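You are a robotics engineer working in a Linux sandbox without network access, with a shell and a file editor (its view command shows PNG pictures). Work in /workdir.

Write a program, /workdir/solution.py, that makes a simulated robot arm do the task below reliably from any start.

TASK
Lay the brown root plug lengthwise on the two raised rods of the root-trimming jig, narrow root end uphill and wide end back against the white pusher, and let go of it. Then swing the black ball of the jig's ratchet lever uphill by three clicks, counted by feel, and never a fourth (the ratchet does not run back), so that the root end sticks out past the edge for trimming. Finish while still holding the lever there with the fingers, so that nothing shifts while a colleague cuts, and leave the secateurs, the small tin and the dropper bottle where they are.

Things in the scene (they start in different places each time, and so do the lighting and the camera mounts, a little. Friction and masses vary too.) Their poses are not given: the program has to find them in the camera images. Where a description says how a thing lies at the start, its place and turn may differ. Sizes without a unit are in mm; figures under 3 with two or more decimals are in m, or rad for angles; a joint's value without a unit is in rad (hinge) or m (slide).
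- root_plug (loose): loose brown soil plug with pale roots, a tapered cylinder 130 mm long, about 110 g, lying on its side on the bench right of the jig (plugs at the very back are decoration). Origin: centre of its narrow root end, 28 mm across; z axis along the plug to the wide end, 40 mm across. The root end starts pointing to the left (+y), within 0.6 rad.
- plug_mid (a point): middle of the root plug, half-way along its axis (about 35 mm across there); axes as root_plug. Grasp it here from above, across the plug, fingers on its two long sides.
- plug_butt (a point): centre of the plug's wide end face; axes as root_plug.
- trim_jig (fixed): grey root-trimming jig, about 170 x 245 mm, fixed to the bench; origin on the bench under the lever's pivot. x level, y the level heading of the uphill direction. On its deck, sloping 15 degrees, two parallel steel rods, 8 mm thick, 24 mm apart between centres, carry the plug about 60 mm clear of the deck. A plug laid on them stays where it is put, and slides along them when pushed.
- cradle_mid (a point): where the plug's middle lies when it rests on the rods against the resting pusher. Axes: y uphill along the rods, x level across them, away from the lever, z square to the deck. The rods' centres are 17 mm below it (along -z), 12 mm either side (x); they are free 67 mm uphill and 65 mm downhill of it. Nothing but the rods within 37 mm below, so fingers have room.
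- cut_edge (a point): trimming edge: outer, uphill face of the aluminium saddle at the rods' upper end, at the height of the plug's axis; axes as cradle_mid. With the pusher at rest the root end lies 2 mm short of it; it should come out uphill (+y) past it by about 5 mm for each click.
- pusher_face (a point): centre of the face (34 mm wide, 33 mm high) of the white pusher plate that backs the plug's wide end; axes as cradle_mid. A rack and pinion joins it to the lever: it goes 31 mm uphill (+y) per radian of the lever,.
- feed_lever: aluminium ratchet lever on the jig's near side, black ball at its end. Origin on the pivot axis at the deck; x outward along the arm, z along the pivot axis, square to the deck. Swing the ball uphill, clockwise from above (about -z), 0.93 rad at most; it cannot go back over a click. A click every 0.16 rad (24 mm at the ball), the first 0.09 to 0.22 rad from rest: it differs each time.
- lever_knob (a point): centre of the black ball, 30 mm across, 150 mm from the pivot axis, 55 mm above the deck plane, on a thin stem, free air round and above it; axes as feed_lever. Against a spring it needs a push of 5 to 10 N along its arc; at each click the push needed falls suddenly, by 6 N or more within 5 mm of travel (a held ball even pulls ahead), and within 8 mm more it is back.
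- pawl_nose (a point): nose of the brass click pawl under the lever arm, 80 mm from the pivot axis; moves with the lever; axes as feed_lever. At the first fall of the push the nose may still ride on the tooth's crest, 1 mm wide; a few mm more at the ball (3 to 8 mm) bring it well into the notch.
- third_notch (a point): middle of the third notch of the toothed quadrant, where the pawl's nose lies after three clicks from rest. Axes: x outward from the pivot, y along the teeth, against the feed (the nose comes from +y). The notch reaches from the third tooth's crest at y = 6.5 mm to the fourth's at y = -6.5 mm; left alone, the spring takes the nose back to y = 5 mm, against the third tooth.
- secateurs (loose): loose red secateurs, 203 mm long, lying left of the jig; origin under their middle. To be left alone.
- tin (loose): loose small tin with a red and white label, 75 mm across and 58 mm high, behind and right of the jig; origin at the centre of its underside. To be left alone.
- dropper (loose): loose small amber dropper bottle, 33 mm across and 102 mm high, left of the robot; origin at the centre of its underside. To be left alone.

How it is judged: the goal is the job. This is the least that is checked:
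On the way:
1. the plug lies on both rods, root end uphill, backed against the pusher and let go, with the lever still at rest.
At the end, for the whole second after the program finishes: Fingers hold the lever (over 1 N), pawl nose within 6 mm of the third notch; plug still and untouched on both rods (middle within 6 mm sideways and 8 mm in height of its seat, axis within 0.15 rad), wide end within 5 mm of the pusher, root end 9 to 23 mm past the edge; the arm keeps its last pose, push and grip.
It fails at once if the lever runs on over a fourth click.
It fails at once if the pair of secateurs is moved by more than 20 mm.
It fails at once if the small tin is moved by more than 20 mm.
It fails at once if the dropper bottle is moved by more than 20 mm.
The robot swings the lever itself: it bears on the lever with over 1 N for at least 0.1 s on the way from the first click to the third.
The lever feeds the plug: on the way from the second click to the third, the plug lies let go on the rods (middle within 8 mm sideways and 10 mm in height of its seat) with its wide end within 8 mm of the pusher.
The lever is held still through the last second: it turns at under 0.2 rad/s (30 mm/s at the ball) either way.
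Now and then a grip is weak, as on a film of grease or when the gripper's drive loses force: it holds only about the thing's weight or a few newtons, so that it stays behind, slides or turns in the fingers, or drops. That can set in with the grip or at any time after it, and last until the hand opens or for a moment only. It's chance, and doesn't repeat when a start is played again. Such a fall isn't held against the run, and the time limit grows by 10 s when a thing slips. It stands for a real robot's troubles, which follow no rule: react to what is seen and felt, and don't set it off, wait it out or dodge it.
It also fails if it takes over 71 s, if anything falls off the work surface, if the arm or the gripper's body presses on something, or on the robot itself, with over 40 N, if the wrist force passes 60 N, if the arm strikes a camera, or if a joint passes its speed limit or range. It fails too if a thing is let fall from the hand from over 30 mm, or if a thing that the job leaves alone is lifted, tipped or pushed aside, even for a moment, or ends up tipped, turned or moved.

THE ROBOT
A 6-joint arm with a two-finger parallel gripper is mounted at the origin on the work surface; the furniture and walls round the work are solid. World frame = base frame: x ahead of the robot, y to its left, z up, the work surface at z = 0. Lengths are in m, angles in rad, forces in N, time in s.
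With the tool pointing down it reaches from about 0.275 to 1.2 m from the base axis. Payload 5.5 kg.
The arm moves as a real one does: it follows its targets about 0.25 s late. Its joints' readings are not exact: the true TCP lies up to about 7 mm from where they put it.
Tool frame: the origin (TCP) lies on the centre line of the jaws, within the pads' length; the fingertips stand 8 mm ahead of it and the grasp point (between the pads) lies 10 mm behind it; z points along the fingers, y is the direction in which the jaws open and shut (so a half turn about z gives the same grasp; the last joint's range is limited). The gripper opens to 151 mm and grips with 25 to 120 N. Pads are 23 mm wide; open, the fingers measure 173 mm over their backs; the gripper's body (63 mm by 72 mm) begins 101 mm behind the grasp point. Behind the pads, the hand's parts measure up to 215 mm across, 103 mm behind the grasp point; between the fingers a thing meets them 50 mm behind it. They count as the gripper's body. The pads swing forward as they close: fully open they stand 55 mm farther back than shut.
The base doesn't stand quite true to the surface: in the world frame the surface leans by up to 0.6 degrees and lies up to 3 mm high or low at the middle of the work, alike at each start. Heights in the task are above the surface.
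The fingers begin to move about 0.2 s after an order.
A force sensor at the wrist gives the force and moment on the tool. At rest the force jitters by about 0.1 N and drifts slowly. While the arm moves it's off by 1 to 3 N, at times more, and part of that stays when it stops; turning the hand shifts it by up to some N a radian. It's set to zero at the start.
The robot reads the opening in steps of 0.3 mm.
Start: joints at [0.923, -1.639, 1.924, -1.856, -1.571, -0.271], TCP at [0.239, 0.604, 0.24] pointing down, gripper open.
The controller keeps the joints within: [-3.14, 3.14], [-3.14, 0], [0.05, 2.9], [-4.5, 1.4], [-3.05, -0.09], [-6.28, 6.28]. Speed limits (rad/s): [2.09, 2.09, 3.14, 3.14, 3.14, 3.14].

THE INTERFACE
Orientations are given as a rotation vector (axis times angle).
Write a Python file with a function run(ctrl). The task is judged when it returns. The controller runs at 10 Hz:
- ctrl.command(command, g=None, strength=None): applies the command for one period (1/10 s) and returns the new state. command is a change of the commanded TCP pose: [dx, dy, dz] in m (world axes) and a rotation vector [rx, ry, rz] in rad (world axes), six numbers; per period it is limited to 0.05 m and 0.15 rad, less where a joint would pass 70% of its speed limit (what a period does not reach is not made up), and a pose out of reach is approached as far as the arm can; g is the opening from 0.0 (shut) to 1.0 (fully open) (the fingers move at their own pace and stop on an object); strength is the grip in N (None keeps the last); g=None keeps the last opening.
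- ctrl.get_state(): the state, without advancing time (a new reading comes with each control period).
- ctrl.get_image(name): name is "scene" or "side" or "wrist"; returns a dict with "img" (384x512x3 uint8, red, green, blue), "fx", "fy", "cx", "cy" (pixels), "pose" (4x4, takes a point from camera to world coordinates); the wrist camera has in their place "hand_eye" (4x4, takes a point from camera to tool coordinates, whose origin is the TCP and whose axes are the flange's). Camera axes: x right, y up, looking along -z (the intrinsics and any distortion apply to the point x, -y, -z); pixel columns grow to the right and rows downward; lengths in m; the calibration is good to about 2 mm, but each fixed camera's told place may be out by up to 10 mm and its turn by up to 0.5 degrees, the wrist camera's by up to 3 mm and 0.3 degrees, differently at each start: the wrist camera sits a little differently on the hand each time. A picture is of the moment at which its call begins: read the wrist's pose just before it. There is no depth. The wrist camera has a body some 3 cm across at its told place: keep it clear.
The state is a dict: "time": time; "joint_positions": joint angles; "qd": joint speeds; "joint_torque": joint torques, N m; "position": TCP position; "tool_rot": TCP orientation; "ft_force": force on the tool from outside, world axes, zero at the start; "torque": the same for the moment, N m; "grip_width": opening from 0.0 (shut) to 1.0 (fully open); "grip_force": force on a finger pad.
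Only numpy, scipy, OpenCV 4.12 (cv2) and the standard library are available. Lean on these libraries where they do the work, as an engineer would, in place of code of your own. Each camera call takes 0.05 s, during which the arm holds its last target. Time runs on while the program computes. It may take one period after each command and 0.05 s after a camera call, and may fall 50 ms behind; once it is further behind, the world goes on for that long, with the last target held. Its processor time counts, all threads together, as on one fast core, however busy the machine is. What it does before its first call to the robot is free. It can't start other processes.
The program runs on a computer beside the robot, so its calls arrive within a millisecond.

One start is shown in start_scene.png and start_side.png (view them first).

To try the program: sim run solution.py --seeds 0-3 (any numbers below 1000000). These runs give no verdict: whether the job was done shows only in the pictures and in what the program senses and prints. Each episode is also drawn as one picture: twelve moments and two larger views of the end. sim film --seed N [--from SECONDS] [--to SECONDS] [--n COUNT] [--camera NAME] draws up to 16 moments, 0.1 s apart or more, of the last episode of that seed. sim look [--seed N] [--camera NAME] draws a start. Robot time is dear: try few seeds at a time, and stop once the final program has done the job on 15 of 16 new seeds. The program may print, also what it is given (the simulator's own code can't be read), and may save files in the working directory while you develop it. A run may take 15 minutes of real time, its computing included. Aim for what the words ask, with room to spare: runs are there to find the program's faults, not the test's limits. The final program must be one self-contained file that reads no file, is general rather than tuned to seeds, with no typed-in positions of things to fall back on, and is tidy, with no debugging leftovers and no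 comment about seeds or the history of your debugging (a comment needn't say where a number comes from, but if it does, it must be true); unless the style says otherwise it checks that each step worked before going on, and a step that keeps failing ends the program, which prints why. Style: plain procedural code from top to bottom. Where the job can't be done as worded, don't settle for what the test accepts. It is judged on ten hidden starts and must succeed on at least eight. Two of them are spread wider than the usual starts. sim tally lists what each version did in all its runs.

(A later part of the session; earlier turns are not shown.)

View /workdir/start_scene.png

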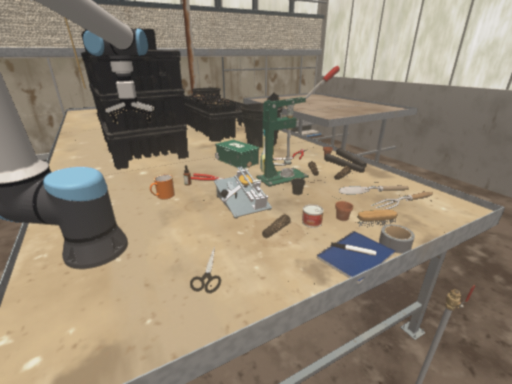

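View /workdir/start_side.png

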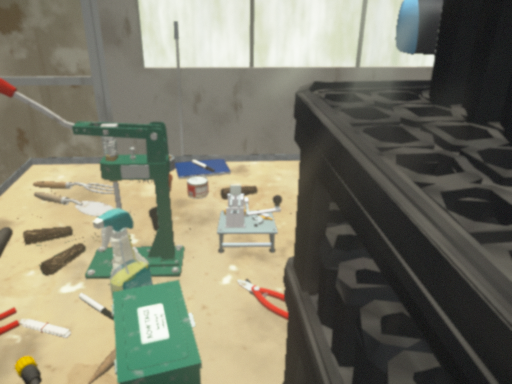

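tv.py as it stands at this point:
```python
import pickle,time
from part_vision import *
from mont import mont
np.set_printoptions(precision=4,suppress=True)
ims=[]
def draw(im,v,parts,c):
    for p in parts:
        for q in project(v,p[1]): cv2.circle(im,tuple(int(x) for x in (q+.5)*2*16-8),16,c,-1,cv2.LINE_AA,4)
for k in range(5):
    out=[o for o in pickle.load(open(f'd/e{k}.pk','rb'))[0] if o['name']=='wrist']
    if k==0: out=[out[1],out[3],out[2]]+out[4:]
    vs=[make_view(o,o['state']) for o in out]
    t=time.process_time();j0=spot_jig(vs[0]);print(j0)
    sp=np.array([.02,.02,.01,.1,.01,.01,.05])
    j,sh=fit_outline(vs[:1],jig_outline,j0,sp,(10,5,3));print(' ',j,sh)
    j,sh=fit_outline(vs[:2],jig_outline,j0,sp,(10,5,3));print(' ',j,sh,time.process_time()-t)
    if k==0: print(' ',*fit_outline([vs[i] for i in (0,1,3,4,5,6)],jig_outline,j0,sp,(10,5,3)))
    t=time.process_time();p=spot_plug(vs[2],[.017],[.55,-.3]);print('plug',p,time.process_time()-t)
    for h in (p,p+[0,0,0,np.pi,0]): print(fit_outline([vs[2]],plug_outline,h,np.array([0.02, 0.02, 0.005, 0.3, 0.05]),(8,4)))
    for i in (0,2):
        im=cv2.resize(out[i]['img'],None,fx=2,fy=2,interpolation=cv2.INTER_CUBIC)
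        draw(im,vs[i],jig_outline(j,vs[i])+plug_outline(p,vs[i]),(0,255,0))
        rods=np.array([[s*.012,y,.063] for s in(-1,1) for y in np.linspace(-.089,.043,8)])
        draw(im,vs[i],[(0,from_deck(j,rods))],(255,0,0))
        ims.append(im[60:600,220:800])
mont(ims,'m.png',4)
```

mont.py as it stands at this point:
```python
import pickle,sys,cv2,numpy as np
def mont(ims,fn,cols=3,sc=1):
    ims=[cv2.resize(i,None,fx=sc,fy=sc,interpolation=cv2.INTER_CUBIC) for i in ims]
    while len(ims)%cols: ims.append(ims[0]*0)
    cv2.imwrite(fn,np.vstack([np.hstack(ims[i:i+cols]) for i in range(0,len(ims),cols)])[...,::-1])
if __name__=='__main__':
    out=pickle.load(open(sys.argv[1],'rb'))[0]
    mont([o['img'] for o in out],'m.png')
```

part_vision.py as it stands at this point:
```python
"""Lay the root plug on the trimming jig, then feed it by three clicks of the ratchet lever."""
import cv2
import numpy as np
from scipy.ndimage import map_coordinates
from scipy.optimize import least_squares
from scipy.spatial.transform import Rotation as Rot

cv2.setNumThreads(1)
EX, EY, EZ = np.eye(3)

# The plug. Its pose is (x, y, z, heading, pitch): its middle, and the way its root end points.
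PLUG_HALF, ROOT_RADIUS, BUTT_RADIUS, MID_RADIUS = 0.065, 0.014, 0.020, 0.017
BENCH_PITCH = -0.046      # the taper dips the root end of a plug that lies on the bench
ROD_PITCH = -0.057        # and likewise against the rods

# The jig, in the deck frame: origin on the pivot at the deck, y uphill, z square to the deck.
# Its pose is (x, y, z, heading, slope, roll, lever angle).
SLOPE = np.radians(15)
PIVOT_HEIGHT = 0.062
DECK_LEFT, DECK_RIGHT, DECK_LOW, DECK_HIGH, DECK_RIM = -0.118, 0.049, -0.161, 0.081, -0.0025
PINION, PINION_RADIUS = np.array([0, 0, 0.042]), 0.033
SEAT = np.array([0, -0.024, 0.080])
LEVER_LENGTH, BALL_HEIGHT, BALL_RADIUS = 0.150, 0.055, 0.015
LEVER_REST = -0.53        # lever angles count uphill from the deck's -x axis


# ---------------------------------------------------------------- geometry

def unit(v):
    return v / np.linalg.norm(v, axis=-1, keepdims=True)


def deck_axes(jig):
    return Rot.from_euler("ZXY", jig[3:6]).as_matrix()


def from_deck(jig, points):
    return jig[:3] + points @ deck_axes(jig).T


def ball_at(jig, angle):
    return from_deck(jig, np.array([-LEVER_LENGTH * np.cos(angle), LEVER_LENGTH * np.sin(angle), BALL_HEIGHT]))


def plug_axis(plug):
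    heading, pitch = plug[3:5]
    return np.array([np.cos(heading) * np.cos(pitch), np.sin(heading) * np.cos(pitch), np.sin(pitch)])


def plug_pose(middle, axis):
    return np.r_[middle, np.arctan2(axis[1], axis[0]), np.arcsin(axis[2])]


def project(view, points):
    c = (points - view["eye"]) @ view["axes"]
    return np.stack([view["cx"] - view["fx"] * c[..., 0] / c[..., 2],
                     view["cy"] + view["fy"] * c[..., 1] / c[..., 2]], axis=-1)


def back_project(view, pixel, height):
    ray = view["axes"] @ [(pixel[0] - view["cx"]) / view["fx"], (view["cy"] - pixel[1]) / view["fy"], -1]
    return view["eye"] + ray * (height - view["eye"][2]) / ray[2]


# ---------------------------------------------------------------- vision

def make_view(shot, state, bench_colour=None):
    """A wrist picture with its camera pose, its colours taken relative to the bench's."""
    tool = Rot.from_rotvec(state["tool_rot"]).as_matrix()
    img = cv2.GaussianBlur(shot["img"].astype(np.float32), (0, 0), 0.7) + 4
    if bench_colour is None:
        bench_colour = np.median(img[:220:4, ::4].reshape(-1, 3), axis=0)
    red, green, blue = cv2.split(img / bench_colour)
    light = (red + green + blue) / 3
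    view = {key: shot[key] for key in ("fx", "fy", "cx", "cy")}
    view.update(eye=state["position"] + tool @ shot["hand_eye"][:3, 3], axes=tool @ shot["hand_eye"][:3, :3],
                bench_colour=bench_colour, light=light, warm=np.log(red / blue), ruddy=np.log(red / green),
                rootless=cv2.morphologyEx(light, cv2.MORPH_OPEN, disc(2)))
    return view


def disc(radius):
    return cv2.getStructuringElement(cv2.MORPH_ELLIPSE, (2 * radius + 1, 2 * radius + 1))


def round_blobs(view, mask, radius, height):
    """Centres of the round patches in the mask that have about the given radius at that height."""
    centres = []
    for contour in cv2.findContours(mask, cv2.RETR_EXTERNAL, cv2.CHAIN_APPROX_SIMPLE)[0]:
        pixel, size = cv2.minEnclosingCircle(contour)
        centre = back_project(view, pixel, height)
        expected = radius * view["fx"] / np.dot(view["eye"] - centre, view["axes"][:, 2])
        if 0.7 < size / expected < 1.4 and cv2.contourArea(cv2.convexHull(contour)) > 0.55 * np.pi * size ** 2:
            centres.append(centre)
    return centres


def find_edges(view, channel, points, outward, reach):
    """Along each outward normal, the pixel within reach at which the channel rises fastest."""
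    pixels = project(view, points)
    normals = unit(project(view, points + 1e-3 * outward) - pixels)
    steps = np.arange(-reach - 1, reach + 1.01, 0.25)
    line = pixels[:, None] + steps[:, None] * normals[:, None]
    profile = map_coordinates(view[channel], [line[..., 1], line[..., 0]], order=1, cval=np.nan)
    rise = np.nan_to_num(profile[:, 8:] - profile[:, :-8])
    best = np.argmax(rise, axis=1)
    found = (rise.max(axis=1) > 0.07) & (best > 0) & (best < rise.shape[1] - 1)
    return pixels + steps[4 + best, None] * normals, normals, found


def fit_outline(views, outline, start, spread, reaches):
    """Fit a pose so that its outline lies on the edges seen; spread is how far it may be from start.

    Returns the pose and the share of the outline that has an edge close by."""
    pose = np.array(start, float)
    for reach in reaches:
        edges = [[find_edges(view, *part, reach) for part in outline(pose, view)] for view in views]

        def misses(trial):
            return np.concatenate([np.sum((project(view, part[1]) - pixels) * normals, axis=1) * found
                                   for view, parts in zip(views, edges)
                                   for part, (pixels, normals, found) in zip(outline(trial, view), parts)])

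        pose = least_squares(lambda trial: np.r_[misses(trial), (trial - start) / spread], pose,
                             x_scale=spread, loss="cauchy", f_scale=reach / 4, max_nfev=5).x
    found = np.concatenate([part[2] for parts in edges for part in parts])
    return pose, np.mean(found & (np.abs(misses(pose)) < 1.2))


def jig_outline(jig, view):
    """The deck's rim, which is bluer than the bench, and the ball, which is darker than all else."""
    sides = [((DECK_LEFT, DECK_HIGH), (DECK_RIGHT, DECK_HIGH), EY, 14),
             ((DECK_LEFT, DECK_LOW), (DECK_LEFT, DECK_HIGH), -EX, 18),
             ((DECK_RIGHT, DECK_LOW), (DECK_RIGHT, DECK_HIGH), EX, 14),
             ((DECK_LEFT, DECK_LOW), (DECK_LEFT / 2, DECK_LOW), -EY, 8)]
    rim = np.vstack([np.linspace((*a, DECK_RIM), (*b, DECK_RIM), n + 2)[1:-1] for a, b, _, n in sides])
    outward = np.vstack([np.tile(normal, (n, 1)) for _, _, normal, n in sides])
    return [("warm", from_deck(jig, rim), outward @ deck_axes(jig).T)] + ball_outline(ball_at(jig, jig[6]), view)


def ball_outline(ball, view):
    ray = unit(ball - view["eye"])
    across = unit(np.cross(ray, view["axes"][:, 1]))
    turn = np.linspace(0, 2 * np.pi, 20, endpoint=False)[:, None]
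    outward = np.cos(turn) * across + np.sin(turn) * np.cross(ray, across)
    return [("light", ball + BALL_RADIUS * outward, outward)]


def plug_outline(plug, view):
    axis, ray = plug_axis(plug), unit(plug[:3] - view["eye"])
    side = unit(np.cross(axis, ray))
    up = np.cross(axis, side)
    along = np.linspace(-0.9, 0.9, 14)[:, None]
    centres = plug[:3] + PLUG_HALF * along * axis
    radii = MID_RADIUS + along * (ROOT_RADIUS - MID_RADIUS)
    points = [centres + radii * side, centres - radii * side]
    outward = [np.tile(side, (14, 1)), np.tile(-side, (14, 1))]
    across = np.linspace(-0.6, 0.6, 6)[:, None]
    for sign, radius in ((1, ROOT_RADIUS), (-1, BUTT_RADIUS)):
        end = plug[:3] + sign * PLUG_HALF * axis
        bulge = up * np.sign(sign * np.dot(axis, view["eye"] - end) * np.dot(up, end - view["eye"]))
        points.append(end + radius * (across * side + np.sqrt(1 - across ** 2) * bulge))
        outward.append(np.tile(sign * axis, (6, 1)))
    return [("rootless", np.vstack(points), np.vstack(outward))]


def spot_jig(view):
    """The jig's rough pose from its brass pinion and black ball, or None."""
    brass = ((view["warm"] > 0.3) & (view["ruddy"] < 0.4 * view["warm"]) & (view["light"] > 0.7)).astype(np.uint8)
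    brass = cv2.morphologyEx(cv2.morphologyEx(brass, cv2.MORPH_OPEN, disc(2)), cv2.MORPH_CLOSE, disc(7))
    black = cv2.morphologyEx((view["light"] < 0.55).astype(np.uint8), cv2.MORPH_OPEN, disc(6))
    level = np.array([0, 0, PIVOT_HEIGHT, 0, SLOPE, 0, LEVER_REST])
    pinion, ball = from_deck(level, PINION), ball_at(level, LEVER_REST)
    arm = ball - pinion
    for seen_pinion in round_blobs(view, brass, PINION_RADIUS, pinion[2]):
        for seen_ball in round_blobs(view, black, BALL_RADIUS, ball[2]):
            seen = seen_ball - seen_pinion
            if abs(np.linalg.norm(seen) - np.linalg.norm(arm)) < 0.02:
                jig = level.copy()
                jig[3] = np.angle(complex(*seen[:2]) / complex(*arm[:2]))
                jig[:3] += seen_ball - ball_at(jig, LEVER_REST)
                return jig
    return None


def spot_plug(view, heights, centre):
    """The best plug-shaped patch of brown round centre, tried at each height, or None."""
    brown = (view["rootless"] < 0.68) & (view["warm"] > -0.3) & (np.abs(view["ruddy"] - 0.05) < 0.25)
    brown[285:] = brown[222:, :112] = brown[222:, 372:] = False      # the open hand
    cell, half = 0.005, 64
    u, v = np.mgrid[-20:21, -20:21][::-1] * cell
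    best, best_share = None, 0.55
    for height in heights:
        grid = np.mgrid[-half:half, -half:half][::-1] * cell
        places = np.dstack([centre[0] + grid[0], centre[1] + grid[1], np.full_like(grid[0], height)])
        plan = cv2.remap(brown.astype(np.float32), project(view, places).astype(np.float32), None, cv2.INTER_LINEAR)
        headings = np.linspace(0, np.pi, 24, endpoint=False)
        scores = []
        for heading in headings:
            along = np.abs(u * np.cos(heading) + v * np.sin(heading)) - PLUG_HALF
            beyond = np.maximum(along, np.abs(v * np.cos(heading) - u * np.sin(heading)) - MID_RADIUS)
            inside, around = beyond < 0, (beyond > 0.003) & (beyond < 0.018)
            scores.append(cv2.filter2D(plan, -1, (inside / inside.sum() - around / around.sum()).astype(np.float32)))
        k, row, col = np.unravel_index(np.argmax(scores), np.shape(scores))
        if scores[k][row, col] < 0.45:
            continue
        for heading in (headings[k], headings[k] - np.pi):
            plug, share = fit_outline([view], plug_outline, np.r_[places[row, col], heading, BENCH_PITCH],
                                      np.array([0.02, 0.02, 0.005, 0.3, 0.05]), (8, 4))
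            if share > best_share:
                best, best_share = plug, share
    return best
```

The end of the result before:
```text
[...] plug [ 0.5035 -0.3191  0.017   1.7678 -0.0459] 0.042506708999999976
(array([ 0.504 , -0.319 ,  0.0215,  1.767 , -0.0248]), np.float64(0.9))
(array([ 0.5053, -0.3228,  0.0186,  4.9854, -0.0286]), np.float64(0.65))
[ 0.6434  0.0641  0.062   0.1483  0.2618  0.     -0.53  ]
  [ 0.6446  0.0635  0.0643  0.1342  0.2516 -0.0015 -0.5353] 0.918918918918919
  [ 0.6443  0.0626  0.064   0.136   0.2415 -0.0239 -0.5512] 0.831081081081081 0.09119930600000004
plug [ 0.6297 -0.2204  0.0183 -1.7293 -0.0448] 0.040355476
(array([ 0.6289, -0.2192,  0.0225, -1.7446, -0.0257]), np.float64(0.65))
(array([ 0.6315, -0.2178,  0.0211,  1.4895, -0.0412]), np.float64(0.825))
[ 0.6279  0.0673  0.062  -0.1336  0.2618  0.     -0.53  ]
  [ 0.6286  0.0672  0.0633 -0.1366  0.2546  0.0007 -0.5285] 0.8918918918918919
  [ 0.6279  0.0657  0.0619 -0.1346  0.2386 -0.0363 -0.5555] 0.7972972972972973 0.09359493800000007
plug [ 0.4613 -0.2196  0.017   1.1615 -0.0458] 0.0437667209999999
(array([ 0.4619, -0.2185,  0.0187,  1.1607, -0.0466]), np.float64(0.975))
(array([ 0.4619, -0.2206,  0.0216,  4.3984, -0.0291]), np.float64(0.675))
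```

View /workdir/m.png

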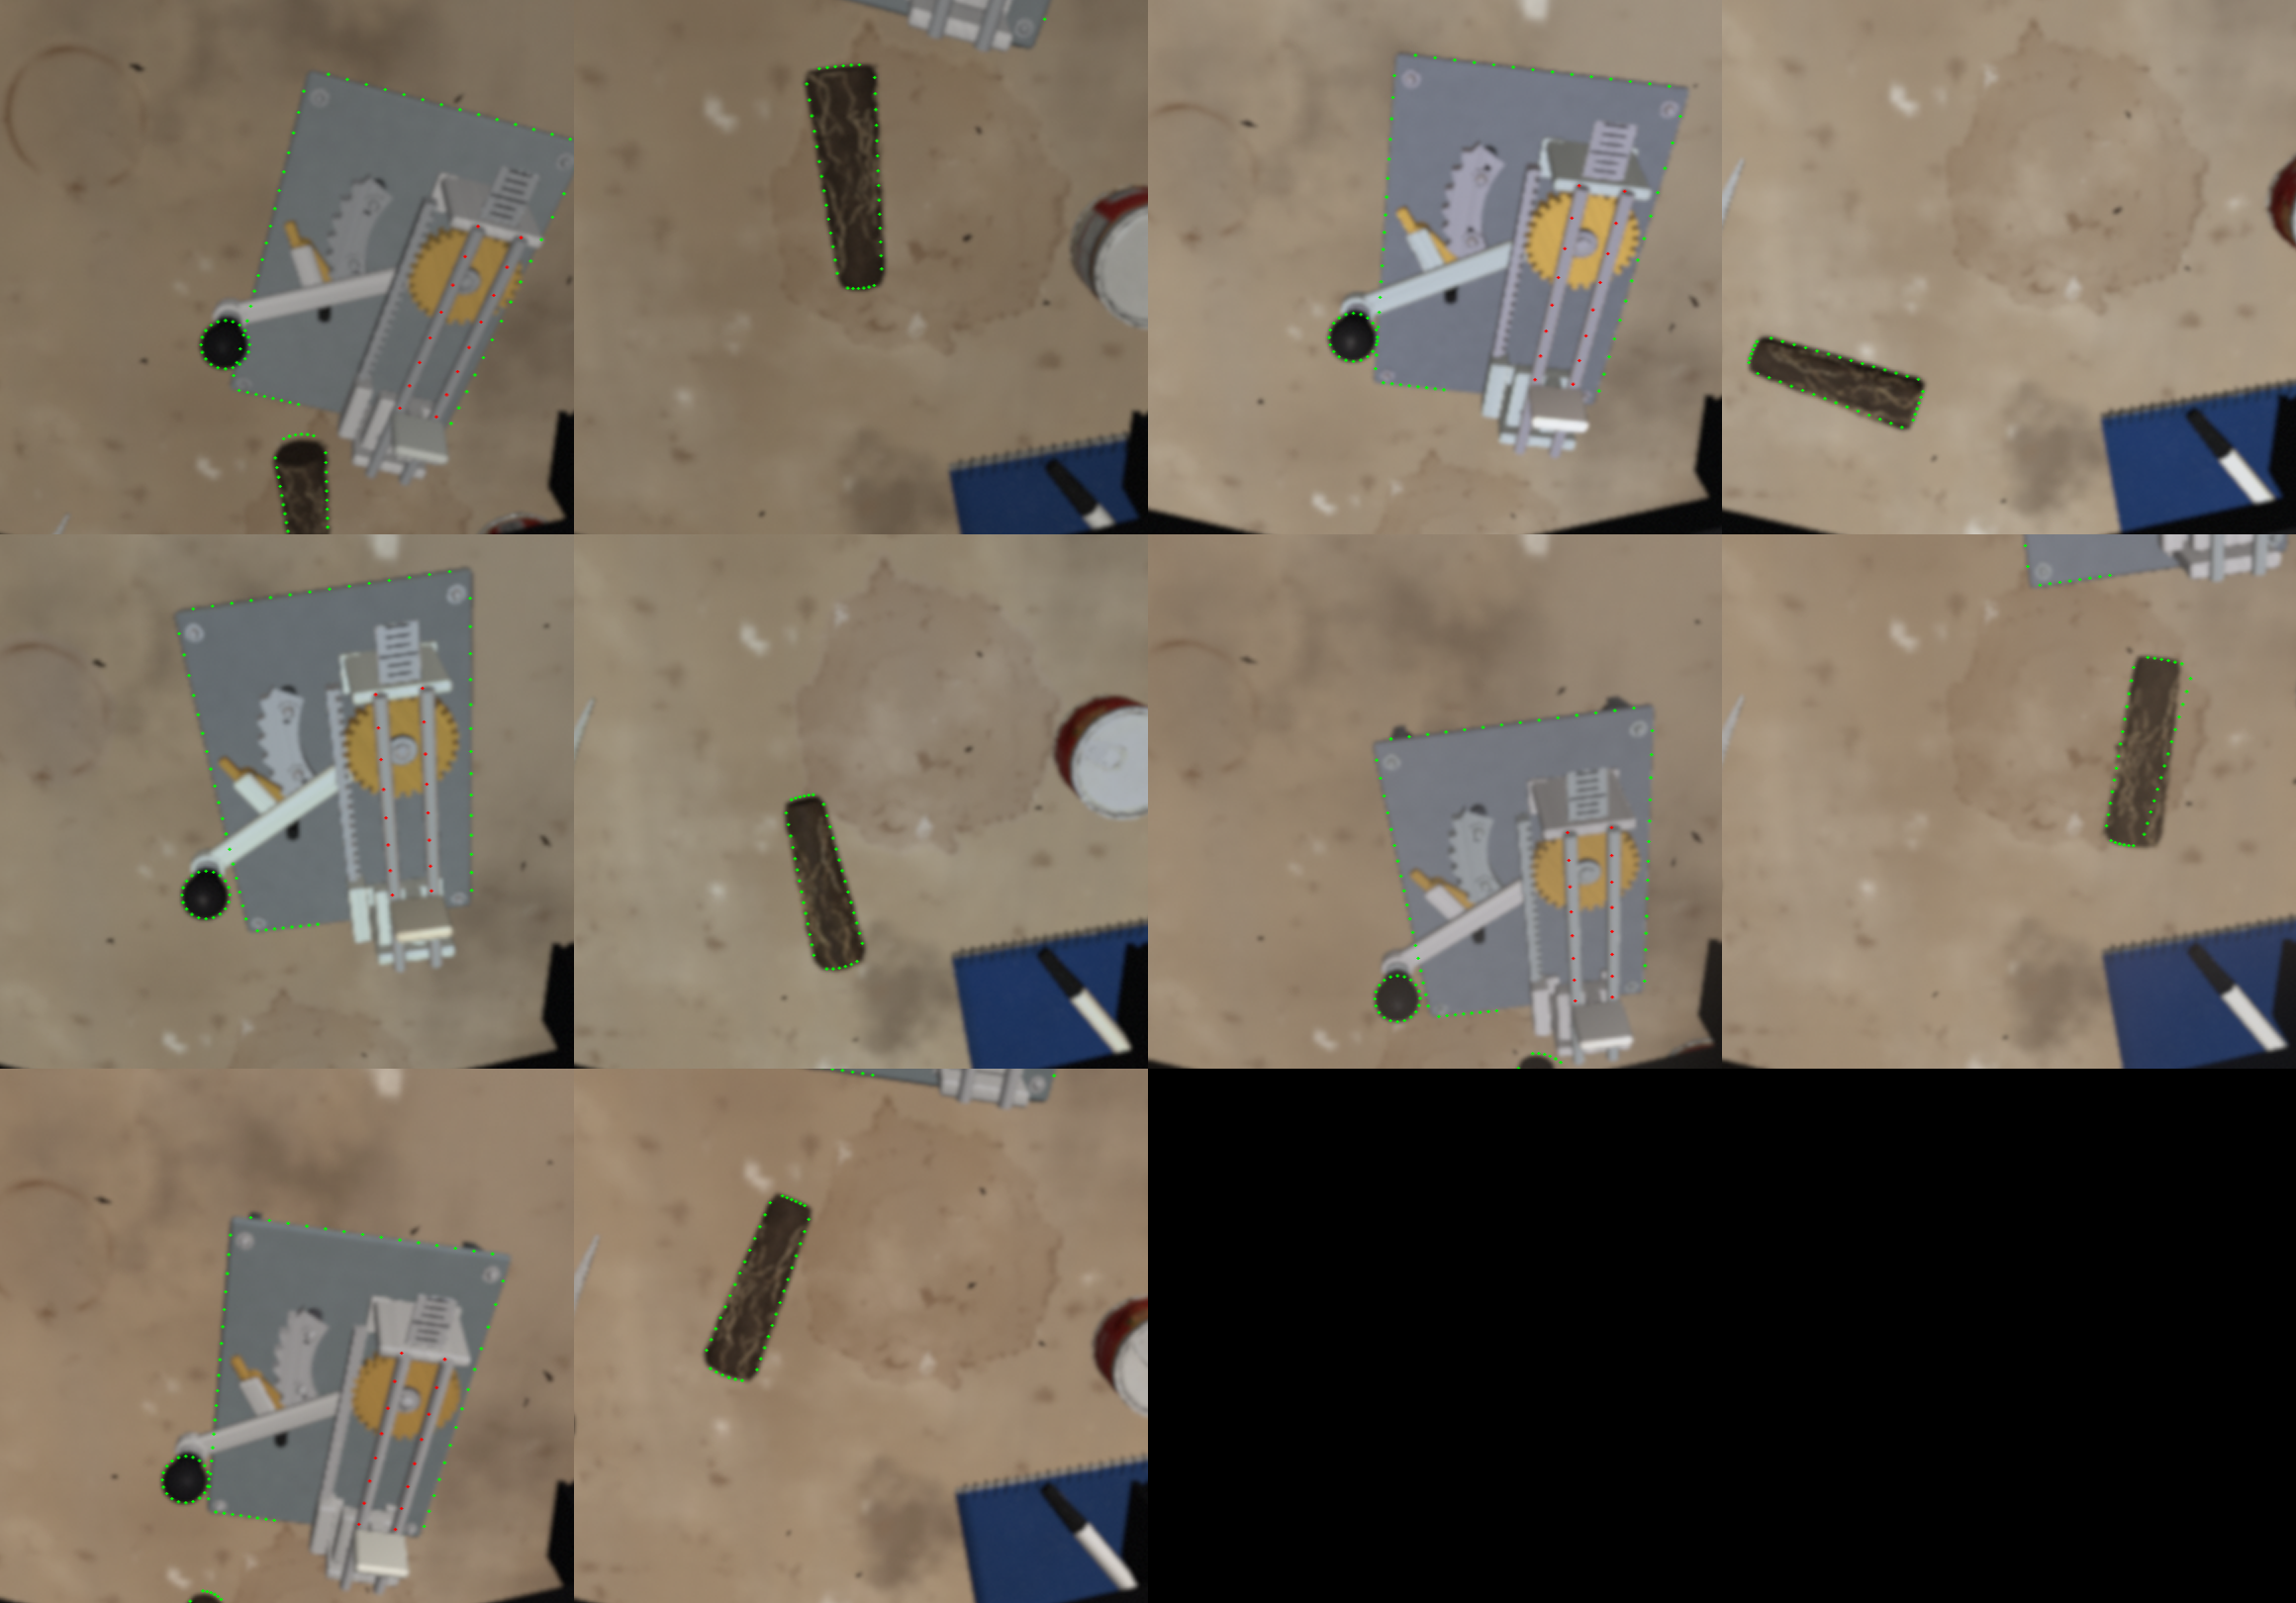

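```bash
cd /workdir; python3 - <<'E'
s=open('part_vision.py').read()
a=s.index("        for heading in (headings[k], headings[k] - np.pi):")
s=s[:a]+'''        plug, share = fit_either_way([view], np.r_[places[row, col], headings[k], BENCH_PITCH],
                                     np.array([0.02, 0.02, 0.005, 0.3, 0.05]))
        if share > best_share:
            best, best_share = plug, share
    return best


def fit_either_way(views, plug, spread):
    """Fit the plug one way round, then the other, then the first again; the taper shows which is right."""
    fits = []
    for _ in range(3):
        fits.append(fit_outline(views, plug_outline, plug, spread, (10, 6, 3)))
        plug = np.r_[fits[-1][0][:3], fits[-1][0][3] + np.pi, 2 * BENCH_PITCH - fits[-1][0][4]]
    return max(fits, key=lambda fit: fit[1])
'''
open('part_vision.py','w').write(s)
E
cat > part_motion0.py <<'E'

arm = {}
def tool_axes(pose):
    return (Rot.from_euler("ZYX", [pose[3], -pose[4], pose[5] + np.pi])).as_matrix()
def tool_pose(position, axes):
    yaw, pitch, roll = Rot.from_matrix(axes * [1, -1, -1]).as_euler("ZYX")
    return np.r_[position, (yaw + np.pi / 2) % (2 * np.pi) - np.pi / 2, -pitch, roll]
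def step(ctrl, pose, **grip):
    turn = Rot.from_matrix(tool_axes(pose) @ tool_axes(arm["target"]).T).as_rotvec()
    state = ctrl.command(np.r_[pose[:3] - arm["target"][:3], turn], **grip)
    arm["target"] = np.array(pose)
    return state
def wait(ctrl,n,**grip):
    for _ in range(n): s=step(ctrl,arm['target'],**grip)
    return s
def move(ctrl, pose, speed=0.4, settle=True, **grip):
    start = arm["target"]
    n = int(np.ceil(max(np.linalg.norm(pose[:3] - start[:3]) / (0.1 * speed), np.linalg.norm(pose[3:] - start[3:]) / 0.14, 1)))
    pace = np.convolve(np.ones(n), np.ones(4))
    for share in np.cumsum(pace) / pace.sum():
        state = step(ctrl, start + share * (pose - start), **grip)
    for _ in range(10 * settle):
        if np.linalg.norm(state["position"] - pose[:3]) < 0.0006 and np.abs(state["qd"]).max() < 0.02: break
        state = step(ctrl, pose)
    return state
def look(ctrl):
    state=ctrl.get_state()
    v=make_view(ctrl.get_image('wrist'),state,arm.get('bench')); arm['bench']=v['bench_colour']; return v
def shifted(p,d): return np.r_[p[:3]+d,p[3:]]
def creep(ctrl,d,n,lim):
    f0=wait(ctrl,2)['ft_force']; u=unit(d)
    for i in range(n):
        s=step(ctrl,shifted(arm['target'],d)); f=s['ft_force']-f0
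        print('  creep',s['time'],(arm['target'][:3]-s['position'])@u*1e3,f)
        if -f@u>lim: break
    arm['at']=s['position']
    s=step(ctrl,np.r_[s['position'],arm['target'][3:]])
    for i in range(5):
        s=wait(ctrl,1); print('   after',(arm['target'][:3]-s['position'])@u*1e3,s['ft_force']-f0)
def run(ctrl):
    np.set_printoptions(precision=4,suppress=True)
    s=ctrl.get_state(); arm.clear(); arm['target']=tool_pose(s['position'],Rot.from_rotvec(s['tool_rot']).as_matrix())
    move(ctrl,np.array([.55,.14,.30,np.pi/2,0,0])); v=look(ctrl)
    jig,sh=fit_outline([v],jig_outline,spot_jig(v),np.array([.02,.02,.01,.1,.004,.004,.05]),(10,5,3));print('jig',jig,sh)
    D=deck_axes(jig); seat=from_deck(jig,SEAT)
    move(ctrl,np.r_[seat[:2]+[-.08,-.3],.32,np.pi/2,0,0]); v=look(ctrl)
    plug=spot_plug(v,[.017],seat[:2]+[-.08,-.33]); print('plug',plug)
    ax=tool_axes(np.r_[plug[:4],0,0]); g=tool_pose(plug[:3],ax)
    move(ctrl,shifted(g,.14*EZ+.06*ax[:,1])); va=look(ctrl)
    move(ctrl,shifted(g,.06*EZ)); vb=look(ctrl)
    sp=np.array([.02,.02,.02,.3,.2])
    for vs in ([va],[vb],[va,vb]): p,sh=fit_either_way(vs,plug,sp); print(p,sh)
    plug=p
    g=tool_pose(plug[:3]-.002*EZ,tool_axes(np.r_[plug[:4],BENCH_PITCH,0]))
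    wait(ctrl,4,g=.43)
    move(ctrl,g,.1); look(ctrl)
    for i in range(14):
        s=wait(ctrl,1,g=0,strength=40); print('close',s['grip_width']*151,s['grip_force'],s['ft_force'])
    look(ctrl)
    move(ctrl,shifted(g,.03*EZ),.1); look(ctrl)
    t=tool_pose(seat+.007*D[:,1]-.002*D[:,2],tool_axes(np.r_[plug_pose(seat,D[:,1])+[0,0,0,0,ROD_PITCH],0]))
    move(ctrl,np.r_[arm['target'][:3],t[3],g[4:]]); look(ctrl)
    move(ctrl,np.r_[g[:2],.18,t[3:]],settle=False)
    move(ctrl,shifted(t,.045*D[:,2])); look(ctrl)
    move(ctrl,shifted(t,.008*D[:,2]),.08); look(ctrl)
    creep(ctrl,-.0006*D[:,2],30,2.5); print('touch',(arm['at']-t[:3])@D)
    move(ctrl,shifted(arm['target'],.001*D[:,2]))
    creep(ctrl,-.0006*D[:,1],30,3); print('touch',(arm['at']-t[:3])@D); look(ctrl)
    for i in range(8):
        s=wait(ctrl,1,g=.43); print('open',s['grip_width']*151,s['grip_force'],s['ft_force'])
    move(ctrl,shifted(arm['target'],.06*D[:,2]),.15); wait(ctrl,3,g=1); va=look(ctrl)
    move(ctrl,shifted(arm['target'],.06*D[:,2]-.06*D[:,0])); vb=look(ctrl)
    for vs in ([va],[vb],[va,vb]):
        p,sh=fit_outline(vs,plug_outline,np.r_[seat,t[3:5]],sp,(10,6,3)); print('seated',(p[:3]-seat)@D,p[3:]-t[3:5],sh)
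    print('jig',*fit_outline([vb],jig_outline,jig,np.array([.02,.02,.01,.1,.004,.004,.05]),(10,5,3)))
    def hold(a):
        x=D@[np.cos(a),-np.sin(a),0]; z=-D[:,2]
        return tool_pose(ball_at(jig,a)+.008*z,np.c_[x,np.cross(z,x),z])
    a=jig[6]
    move(ctrl,shifted(hold(a),.06*D[:,2]),g=.43); v=look(ctrl)
    b,sh=fit_outline([v],ball_outline,ball_at(jig,a),np.array([.01,.01,.003]),(10,5,3)); off=b-ball_at(jig,a); print('ball',off,sh)
    move(ctrl,shifted(hold(a),off),.1); look(ctrl)
    f0=wait(ctrl,2)['ft_force']
    for i in range(10):
        s=wait(ctrl,1,g=0,strength=40); print('close',s['grip_width']*151,s['grip_force'],(s['ft_force']-f0)@tool_axes(arm['target']))
    look(ctrl);p0=s['position']
    for i in range(70):
        a+=.001/.15
        s=step(ctrl,shifted(hold(a),off)); T=tool_axes(arm['target']); f=(s['ft_force']-f0)@T
        for k in (0,2): off=off+T[:,k]*np.clip(f[k]-np.clip(f[k],-2,2),-10,10)*1e-5
        print(i,round(np.linalg.norm(s['position']-p0)*1e3,1),f,round(s['grip_width']*151,1),round(s['grip_force'],1))
    wait(ctrl,5);look(ctrl)
E
cat > part_log.py <<'E'

_run = run
def run(ctrl):
    import pickle, os
    out, log = [], []
    class W:
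        def command(self, c, g=None, strength=None):
            s = ctrl.command(c, g=g, strength=strength); log.append(dict(s, cmd=np.array(c), g=g)); return s
        def get_state(self): return ctrl.get_state()
        def get_image(self, n):
            s = ctrl.get_state(); im = ctrl.get_image(n); out.append(dict(im, state=s, name=n)); return im
    try: _run(W())
    finally:
        k = len([f for f in os.listdir('d') if f[0] == 'r']); print('log', k)
        pickle.dump((out, log), open(f'd/r{k}.pk', 'wb'))
E
python3 tv.py | grep plug; cat part_vision.py part_motion0.py part_log.py > dev.py; sim run dev.py --seeds 9; python3 mont.py d/r0.pk
```

View /workdir/m.png

```text
plug [ 0.5389 -0.1809  0.0215  4.8132 -0.0443] 0.0593617689999999
plug [ 0.4009 -0.3449  0.0208  2.8038 -0.031 ] 0.061696951999999916
plug [ 0.5054 -0.3125  0.0388  8.0239  0.1419] 0.06740981800000001
plug [ 0.6357 -0.1381  0.0176  7.7879 -0.044 ] 0.05376072200000004
plug [ 0.4619 -0.2184  0.0188  1.1607 -0.0465] 0.07510578700000026
seed 9: ran (38.66 s, 0.11 s of it while the program computed)
  peaks (forces smoothed over 0.04 s; joint_speed as a share of its limit): {'wrist_N': 36.66, 'joint_speed': 0.34}
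  printed:
    jig [ 0.6444  0.0641  0.0649  0.1352  0.2545 -0.0001 -0.5334] 0.918918918918919
    plug [ 0.6311 -0.2177  0.0204  1.48   -0.0492]
    [ 0.6309 -0.2175  0.0226  7.7671 -0.0699] 0.75
    [ 0.631  -0.2173  0.0329  1.4718  0.1701] 0.875
    [ 0.6308 -0.2181  0.0271  1.4705  0.0898] 0.7125
    close 64.81384615384617 0.0 [-0.0449 -0.2576 -0.0071]
    close 64.81384615384617 0.0 [-0.1521 -0.2268 -0.1191]
    close 50.56597480106101 0.0 [-0.1029 -0.2314 -0.0764]
    close 34.92125331564987 27.516622998809908 [-7.2954  4.4133 23.705 ]
    close 34.08314323607427 39.41847387389771 [-4.5189  2.4436 10.1081]
    close 34.08314323607427 39.419409673264454 [-4.5284  2.4133 10.045 ]
    close 34.08314323607427 39.421254309977485 [-4.4981  2.4478 10.029 ]
    close 34.08314323607427 39.423167027061936 [-4.4491  2.5043  9.9663]
    close 34.08314323607427 39.42288016176008 [-4.4353  2.4135  9.9119]
    close 34.08314323607427 39.42353012334479 [-4.387   2.3799 10.0492]
    close 34.08314323607427 39.42352962689711 [-4.3951  2.4716  9.9675]
    close 34.08314323607427 39.423733214935055 [-4.5389  2.3332  9.9565]
    close 34.08314323607427 39.42423133232751 [-4.4993  2.2867 10.1789]
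    close 34.08314323607427 39.424393034505556 [-4.5504  2.4236 10.1044]
      creep 17.1083 0.4906030920702288 [0.0375 0.0043 0.1609]
      creep 17.2083 0.8721377976442787 [-0.1505  0.0494  0.1043]
      creep 17.3083 1.117258564906655 [-0.0223 -0.2176 -0.2082]
      creep 17.4083 1.2133298983442684 [ 0.1412 -0.133   0.2288]
      creep 17.5083 1.2740585074178894 [0.0187 0.0642 0.3425]
      creep 17.6083 1.308794811542557 [0.1297 0.0726 0.4314]
      creep 17.7083 1.313888852310031 [0.0064 0.0943 0.3881]
      creep 17.8083 1.3199505433326673 [-0.2688  0.2462  0.7626]
      creep 17.9083 1.3890451735849894 [-0.7136 -1.0822  1.8458]
      creep 18.0083 1.5435186663973979 [-1.9719 -2.8059  5.4652]
       after -0.08059519587972304 [-4.2802 -2.7519  9.0306]
       after 0.00971155078837568 [-2.7996 -2.1349  6.2019]
       after 0.05836213147487338 [-2.1593 -1.8363  4.764 ]
       after 0.06868148059231316 [-2.0035 -1.5128  4.2858]
       after 0.1077296192567084 [-1.7228 -1.4241  3.9556]
    touch [ 0.     -0.0002  0.0035]
      creep 19.3083 0.6271756155222309 [ 0.4355 -0.0178 -0.0891]
      creep 19.4083 1.02983947488034 [ 0.4427 -0.0451 -0.4049]
      creep 19.5083 1.2484072325295974 [ 0.5955  0.1132 -0.3588]
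      creep 19.6083 1.3597942423647926 [ 0.0498 -0.1226 -0.4848]
      creep 19.7083 1.432025886649796 [ 0.2186  0.0059 -0.624 ]
      creep 19.8083 1.445805287231404 [ 0.5535  0.2542 -0.5394]
      creep 19.9083 1.4707928029728645 [ 0.3895 -0.1753 -0.6423]
      creep 20.0083 1.447824431007864 [ 0.3591 -0.0527 -0.7676]
      creep 20.1083 1.4762943794628693 [ 0.3554  0.097  -1.059 ]
      creep 20.2083 1.4634409523728928 [ 0.4301  0.0431 -0.8141]
      creep 20.3083 1.4659921911990836 [ 0.2614  0.0495 -0.7878]
      creep 20.4083 1.4731926369023094 [ 0.4591  0.6226 -0.7682]
      creep 20.5083 1.4589942446679312 [ 0.3582 -0.2586 -0.7122]
      creep 20.6083 1.452945311269181 [ 0.4705  0.0718 -0.8743]
      creep 20.7083 1.4725237693685753 [ 0.4271  0.1517 -0.7121]
      creep 20.8083 1.5083744034820639 [0.071  2.0798 0.5131]
      creep 20.9083 1.884154277454031 [-1.2315  6.1141  3.9405]
       after 0.0190437285336744 [-1.7641  7.018   4.8917]
       after 0.10546979265159416 [-1.0109  4.8597  3.0702]
       after 0.20008412467515002 [-0.821   3.5775  2.5619]
       after 0.22943816389957633 [-0.5033  3.1272  2.1831]
       after 0.2610310375662152 [-0.4578  2.6762  1.9455]
    touch [-0.     -0.0085  0.0044]
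    open 34.08314323607427 40.86750240969195 [-0.917   2.6354  1.2489]
    open 34.08314323607427 40.86613060640957 [-0.9579  2.5803  1.2171]
    open 48.331014588859425 0.0 [-0.064   0.0324 -0.2468]
    open 63.975736074270564 0.0 [-0.0474  0.0866 -0.1638]
    open 64.81384615384617 0.0 [ 0.0217  0.1224 -0.3222]
    open 64.81384615384617 0.0 [-0.0065  0.1598 -0.4378]
    open 64.81384615384617 0.0 [-0.0517  0.3145 -0.5535]
    open 64.81384615384617 0.0 [ 0.009   0.1417 -0.2808]
    seated [0.0002 0.0003 0.0097] [-0.0032  0.2298] 0.7
    seated [-0.0018  0.0005  0.0118] [0.0487 0.2569] 0.875
    seated [ 0.0002 -0.0017  0.0011] [0.0198 0.1079] 0.75
    jig [ 0.6447  0.0619  0.0646  0.135   0.2546 -0.0001 -0.5369] 0.9594594594594594
    ball [-0.0011 -0.0066 -0.0075] 1.0
    close 64.81384615384617 0.0 [-0.0829 -0.0138 -0.0878]
    close 64.81384615384617 0.0 [0.0733 0.015  0.022 ]
    close 50.56597480106101 0.0 [0.0633 0.0316 0.1788]
    close 34.64188328912467 0.0 [0.0289 0.1871 0.202 ]
    close 27.3782625994695 37.783546820282936 [ -4.1767 -26.9033 -25.2189]
    close 27.3782625994695 37.82585106790066 [ -4.0212 -26.272  -24.6267]
    close 27.3782625994695 37.83609710633755 [ -4.0047 -26.0875 -24.4618]
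    close 27.3782625994695 37.84071285277605 [ -4.0219 -26.0973 -24.4703]
    close 27.3782625994695 37.84196365624666 [ -4.0403 -26.0507 -24.557 ]
    close 27.3782625994695 37.84548461437225 [ -4.1766 -26.2217 -24.6314]
    0 0.0 [ -4.0936 -25.4876 -24.1333] 27.4 37.9
    1 0.2 [ -3.7137 -20.9437 -20.2812] 27.4 38.2
    2 0.4 [ -2.3673 -12.6077 -13.0892] 27.1 38.8
    3 0.8 [-0.6211 -2.1381 -4.1583] 27.1 39.6
    4 1.1 [1.4712 6.3702 3.9084] 27.1 40.3
    5 2.0 [1.1591 6.88   4.2139] 27.1 40.4
    6 3.0 [0.9403 6.0591 4.2907] 27.1 40.4
    7 4.0 [1.1452 6.6957 3.9083] 27.1 40.4
    8 4.9 [0.7787 6.5333 4.0228] 27.1 40.4
    9 5.9 [0.8017 6.7562 3.367 ] 27.1 40.5
    10 6.9 [0.4007 6.5228 2.9287] 27.1 40.5
    11 7.8 [0.25   7.1961 3.6596] 27.1 40.5
    12 8.8 [-0.0942  6.8156  2.6678] 27.1 40.5
    13 9.8 [-0.3726  6.9449  3.0854] 27.1 40.6
    14 10.8 [-0.6608  7.9472  3.7234] 27.1 40.5
    15 11.7 [-1.7594  6.2596  1.972 ] 27.1 40.6
    16 12.7 [-1.8493  7.0331  1.6495] 27.1 40.7
    17 13.7 [-1.1077  7.4838  2.3246] 27.1 40.7
    18 14.7 [-1.9364  7.9761  2.2748] 27.1 40.7
    19 15.7 [-2.15    8.2927  2.1445] 27.1 40.7
    20 16.6 [-2.2078  8.5581  1.553 ] 27.1 40.7
    21 17.6 [-2.4957  8.2925  0.896 ] 27.1 40.9
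    22 18.7 [-2.7835  6.3587  0.0422] 27.1 40.9
    23 19.7 [-3.241   6.2316 -0.2156] 27.1 40.9
    24 20.7 [-3.7521  5.7935 -1.0157] 27.1 41.0
    25 21.8 [-4.3015  4.2437 -2.8944] 27.1 41.2
    26 22.8 [-4.3186  3.5328 -3.1585] 27.1 41.2
    27 23.9 [-4.5087  2.3786 -3.7425] 27.1 41.3
    28 24.8 [-4.5283  3.0981 -3.6531] 27.1 41.3
    29 25.7 [-3.3045  7.416  -0.6294] 27.1 40.9
    30 26.7 [-3.1191  7.372  -0.5351] 27.1 41.0
    31 27.7 [-3.0894  7.0673 -0.9633] 27.1 41.0
    32 28.6 [-3.6173  7.2383 -0.8811] 27.1 41.0
    33 29.6 [-3.0328  8.2045 -0.9061] 27.1 41.0
    34 30.6 [-3.5091  7.9055 -0.8552] 27.1 41.0
    35 31.6 [-3.6951  7.7826 -0.8218] 27.1 41.0
    36 32.6 [-3.9663  7.4846 -1.0839] 27.1 41.0
    37 33.6 [-3.6755  7.3391 -1.0263] 27.1 41.0
    38 34.5 [-3.6081  7.3632 -1.2751] 27.1 41.0
    39 35.5 [-4.0183  7.6343 -2.1849] 27.1 41.1
    40 36.5 [-3.7082  8.5918 -1.7997] 27.1 41.1
    41 37.5 [-4.42    8.4727 -1.2842] 27.1 41.0
    42 38.5 [-4.2865  7.7394 -2.3635] 27.1 41.1
    43 39.5 [-4.4664  8.361  -1.7772] 27.1 41.1
    44 40.5 [-4.214   8.3323 -2.0128] 27.1 41.1
    45 41.5 [-4.1218  7.8583 -2.7719] 27.1 41.2
    46 42.5 [-4.6818  6.3419 -2.8552] 27.1 41.2
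    47 43.5 [-4.2331  7.0205 -3.2183] 27.1 41.2
    48 44.5 [-4.314   5.9013 -4.1821] 27.1 41.3
    49 45.5 [-5.1057  5.5556 -4.6526] 27.1 41.4
    50 46.6 [-4.8989  4.9916 -5.0296] 27.1 41.4
    51 47.6 [-5.1119  3.4876 -5.5711] 27.1 41.5
    52 48.7 [-5.363   3.8702 -5.3333] 27.1 41.5
    53 49.5 [-4.5368  7.1473 -2.3545] 27.1 41.2
    54 50.5 [-3.2884  7.0475 -2.0653] 27.1 41.1
    55 51.5 [-3.5764  7.0558 -1.4728] 27.1 41.1
    56 52.4 [-3.6081  7.418  -1.7678] 27.1 41.1
    57 53.4 [-3.8401  7.2414 -1.8626] 27.1 41.1
    58 54.4 [-3.2236  7.6713 -1.5348] 27.1 41.1
    59 55.4 [-3.5547  7.7961 -2.0033] 27.1 41.1
    60 56.3 [-3.9709  7.0359 -2.1299] 27.1 41.1
    61 57.3 [-3.9771  7.8742 -1.7384] 27.1 41.1
    62 58.3 [-3.1998  7.8429 -2.3976] 27.1 41.1
    63 59.3 [-3.6718  8.3057 -2.0433] 27.1 41.2
    64 60.2 [-4.0959  8.4418 -2.3245] 27.1 41.1
    65 61.2 [-4.1488  7.9687 -3.1822] 27.1 41.2
    66 62.2 [-4.571   8.5736 -3.3744] 27.1 41.2
    67 63.1 [-4.1417  8.9917 -2.2414] 27.1 41.2
    68 64.1 [-3.9851  9.1727 -2.1244] 27.1 41.2
    69 65.1 [-3.9794  8.966  -2.448 ] 27.1 41.3
    log 0
seed 9 drawn, picture: /workdir/pics/film_7_9.png
1 run
```

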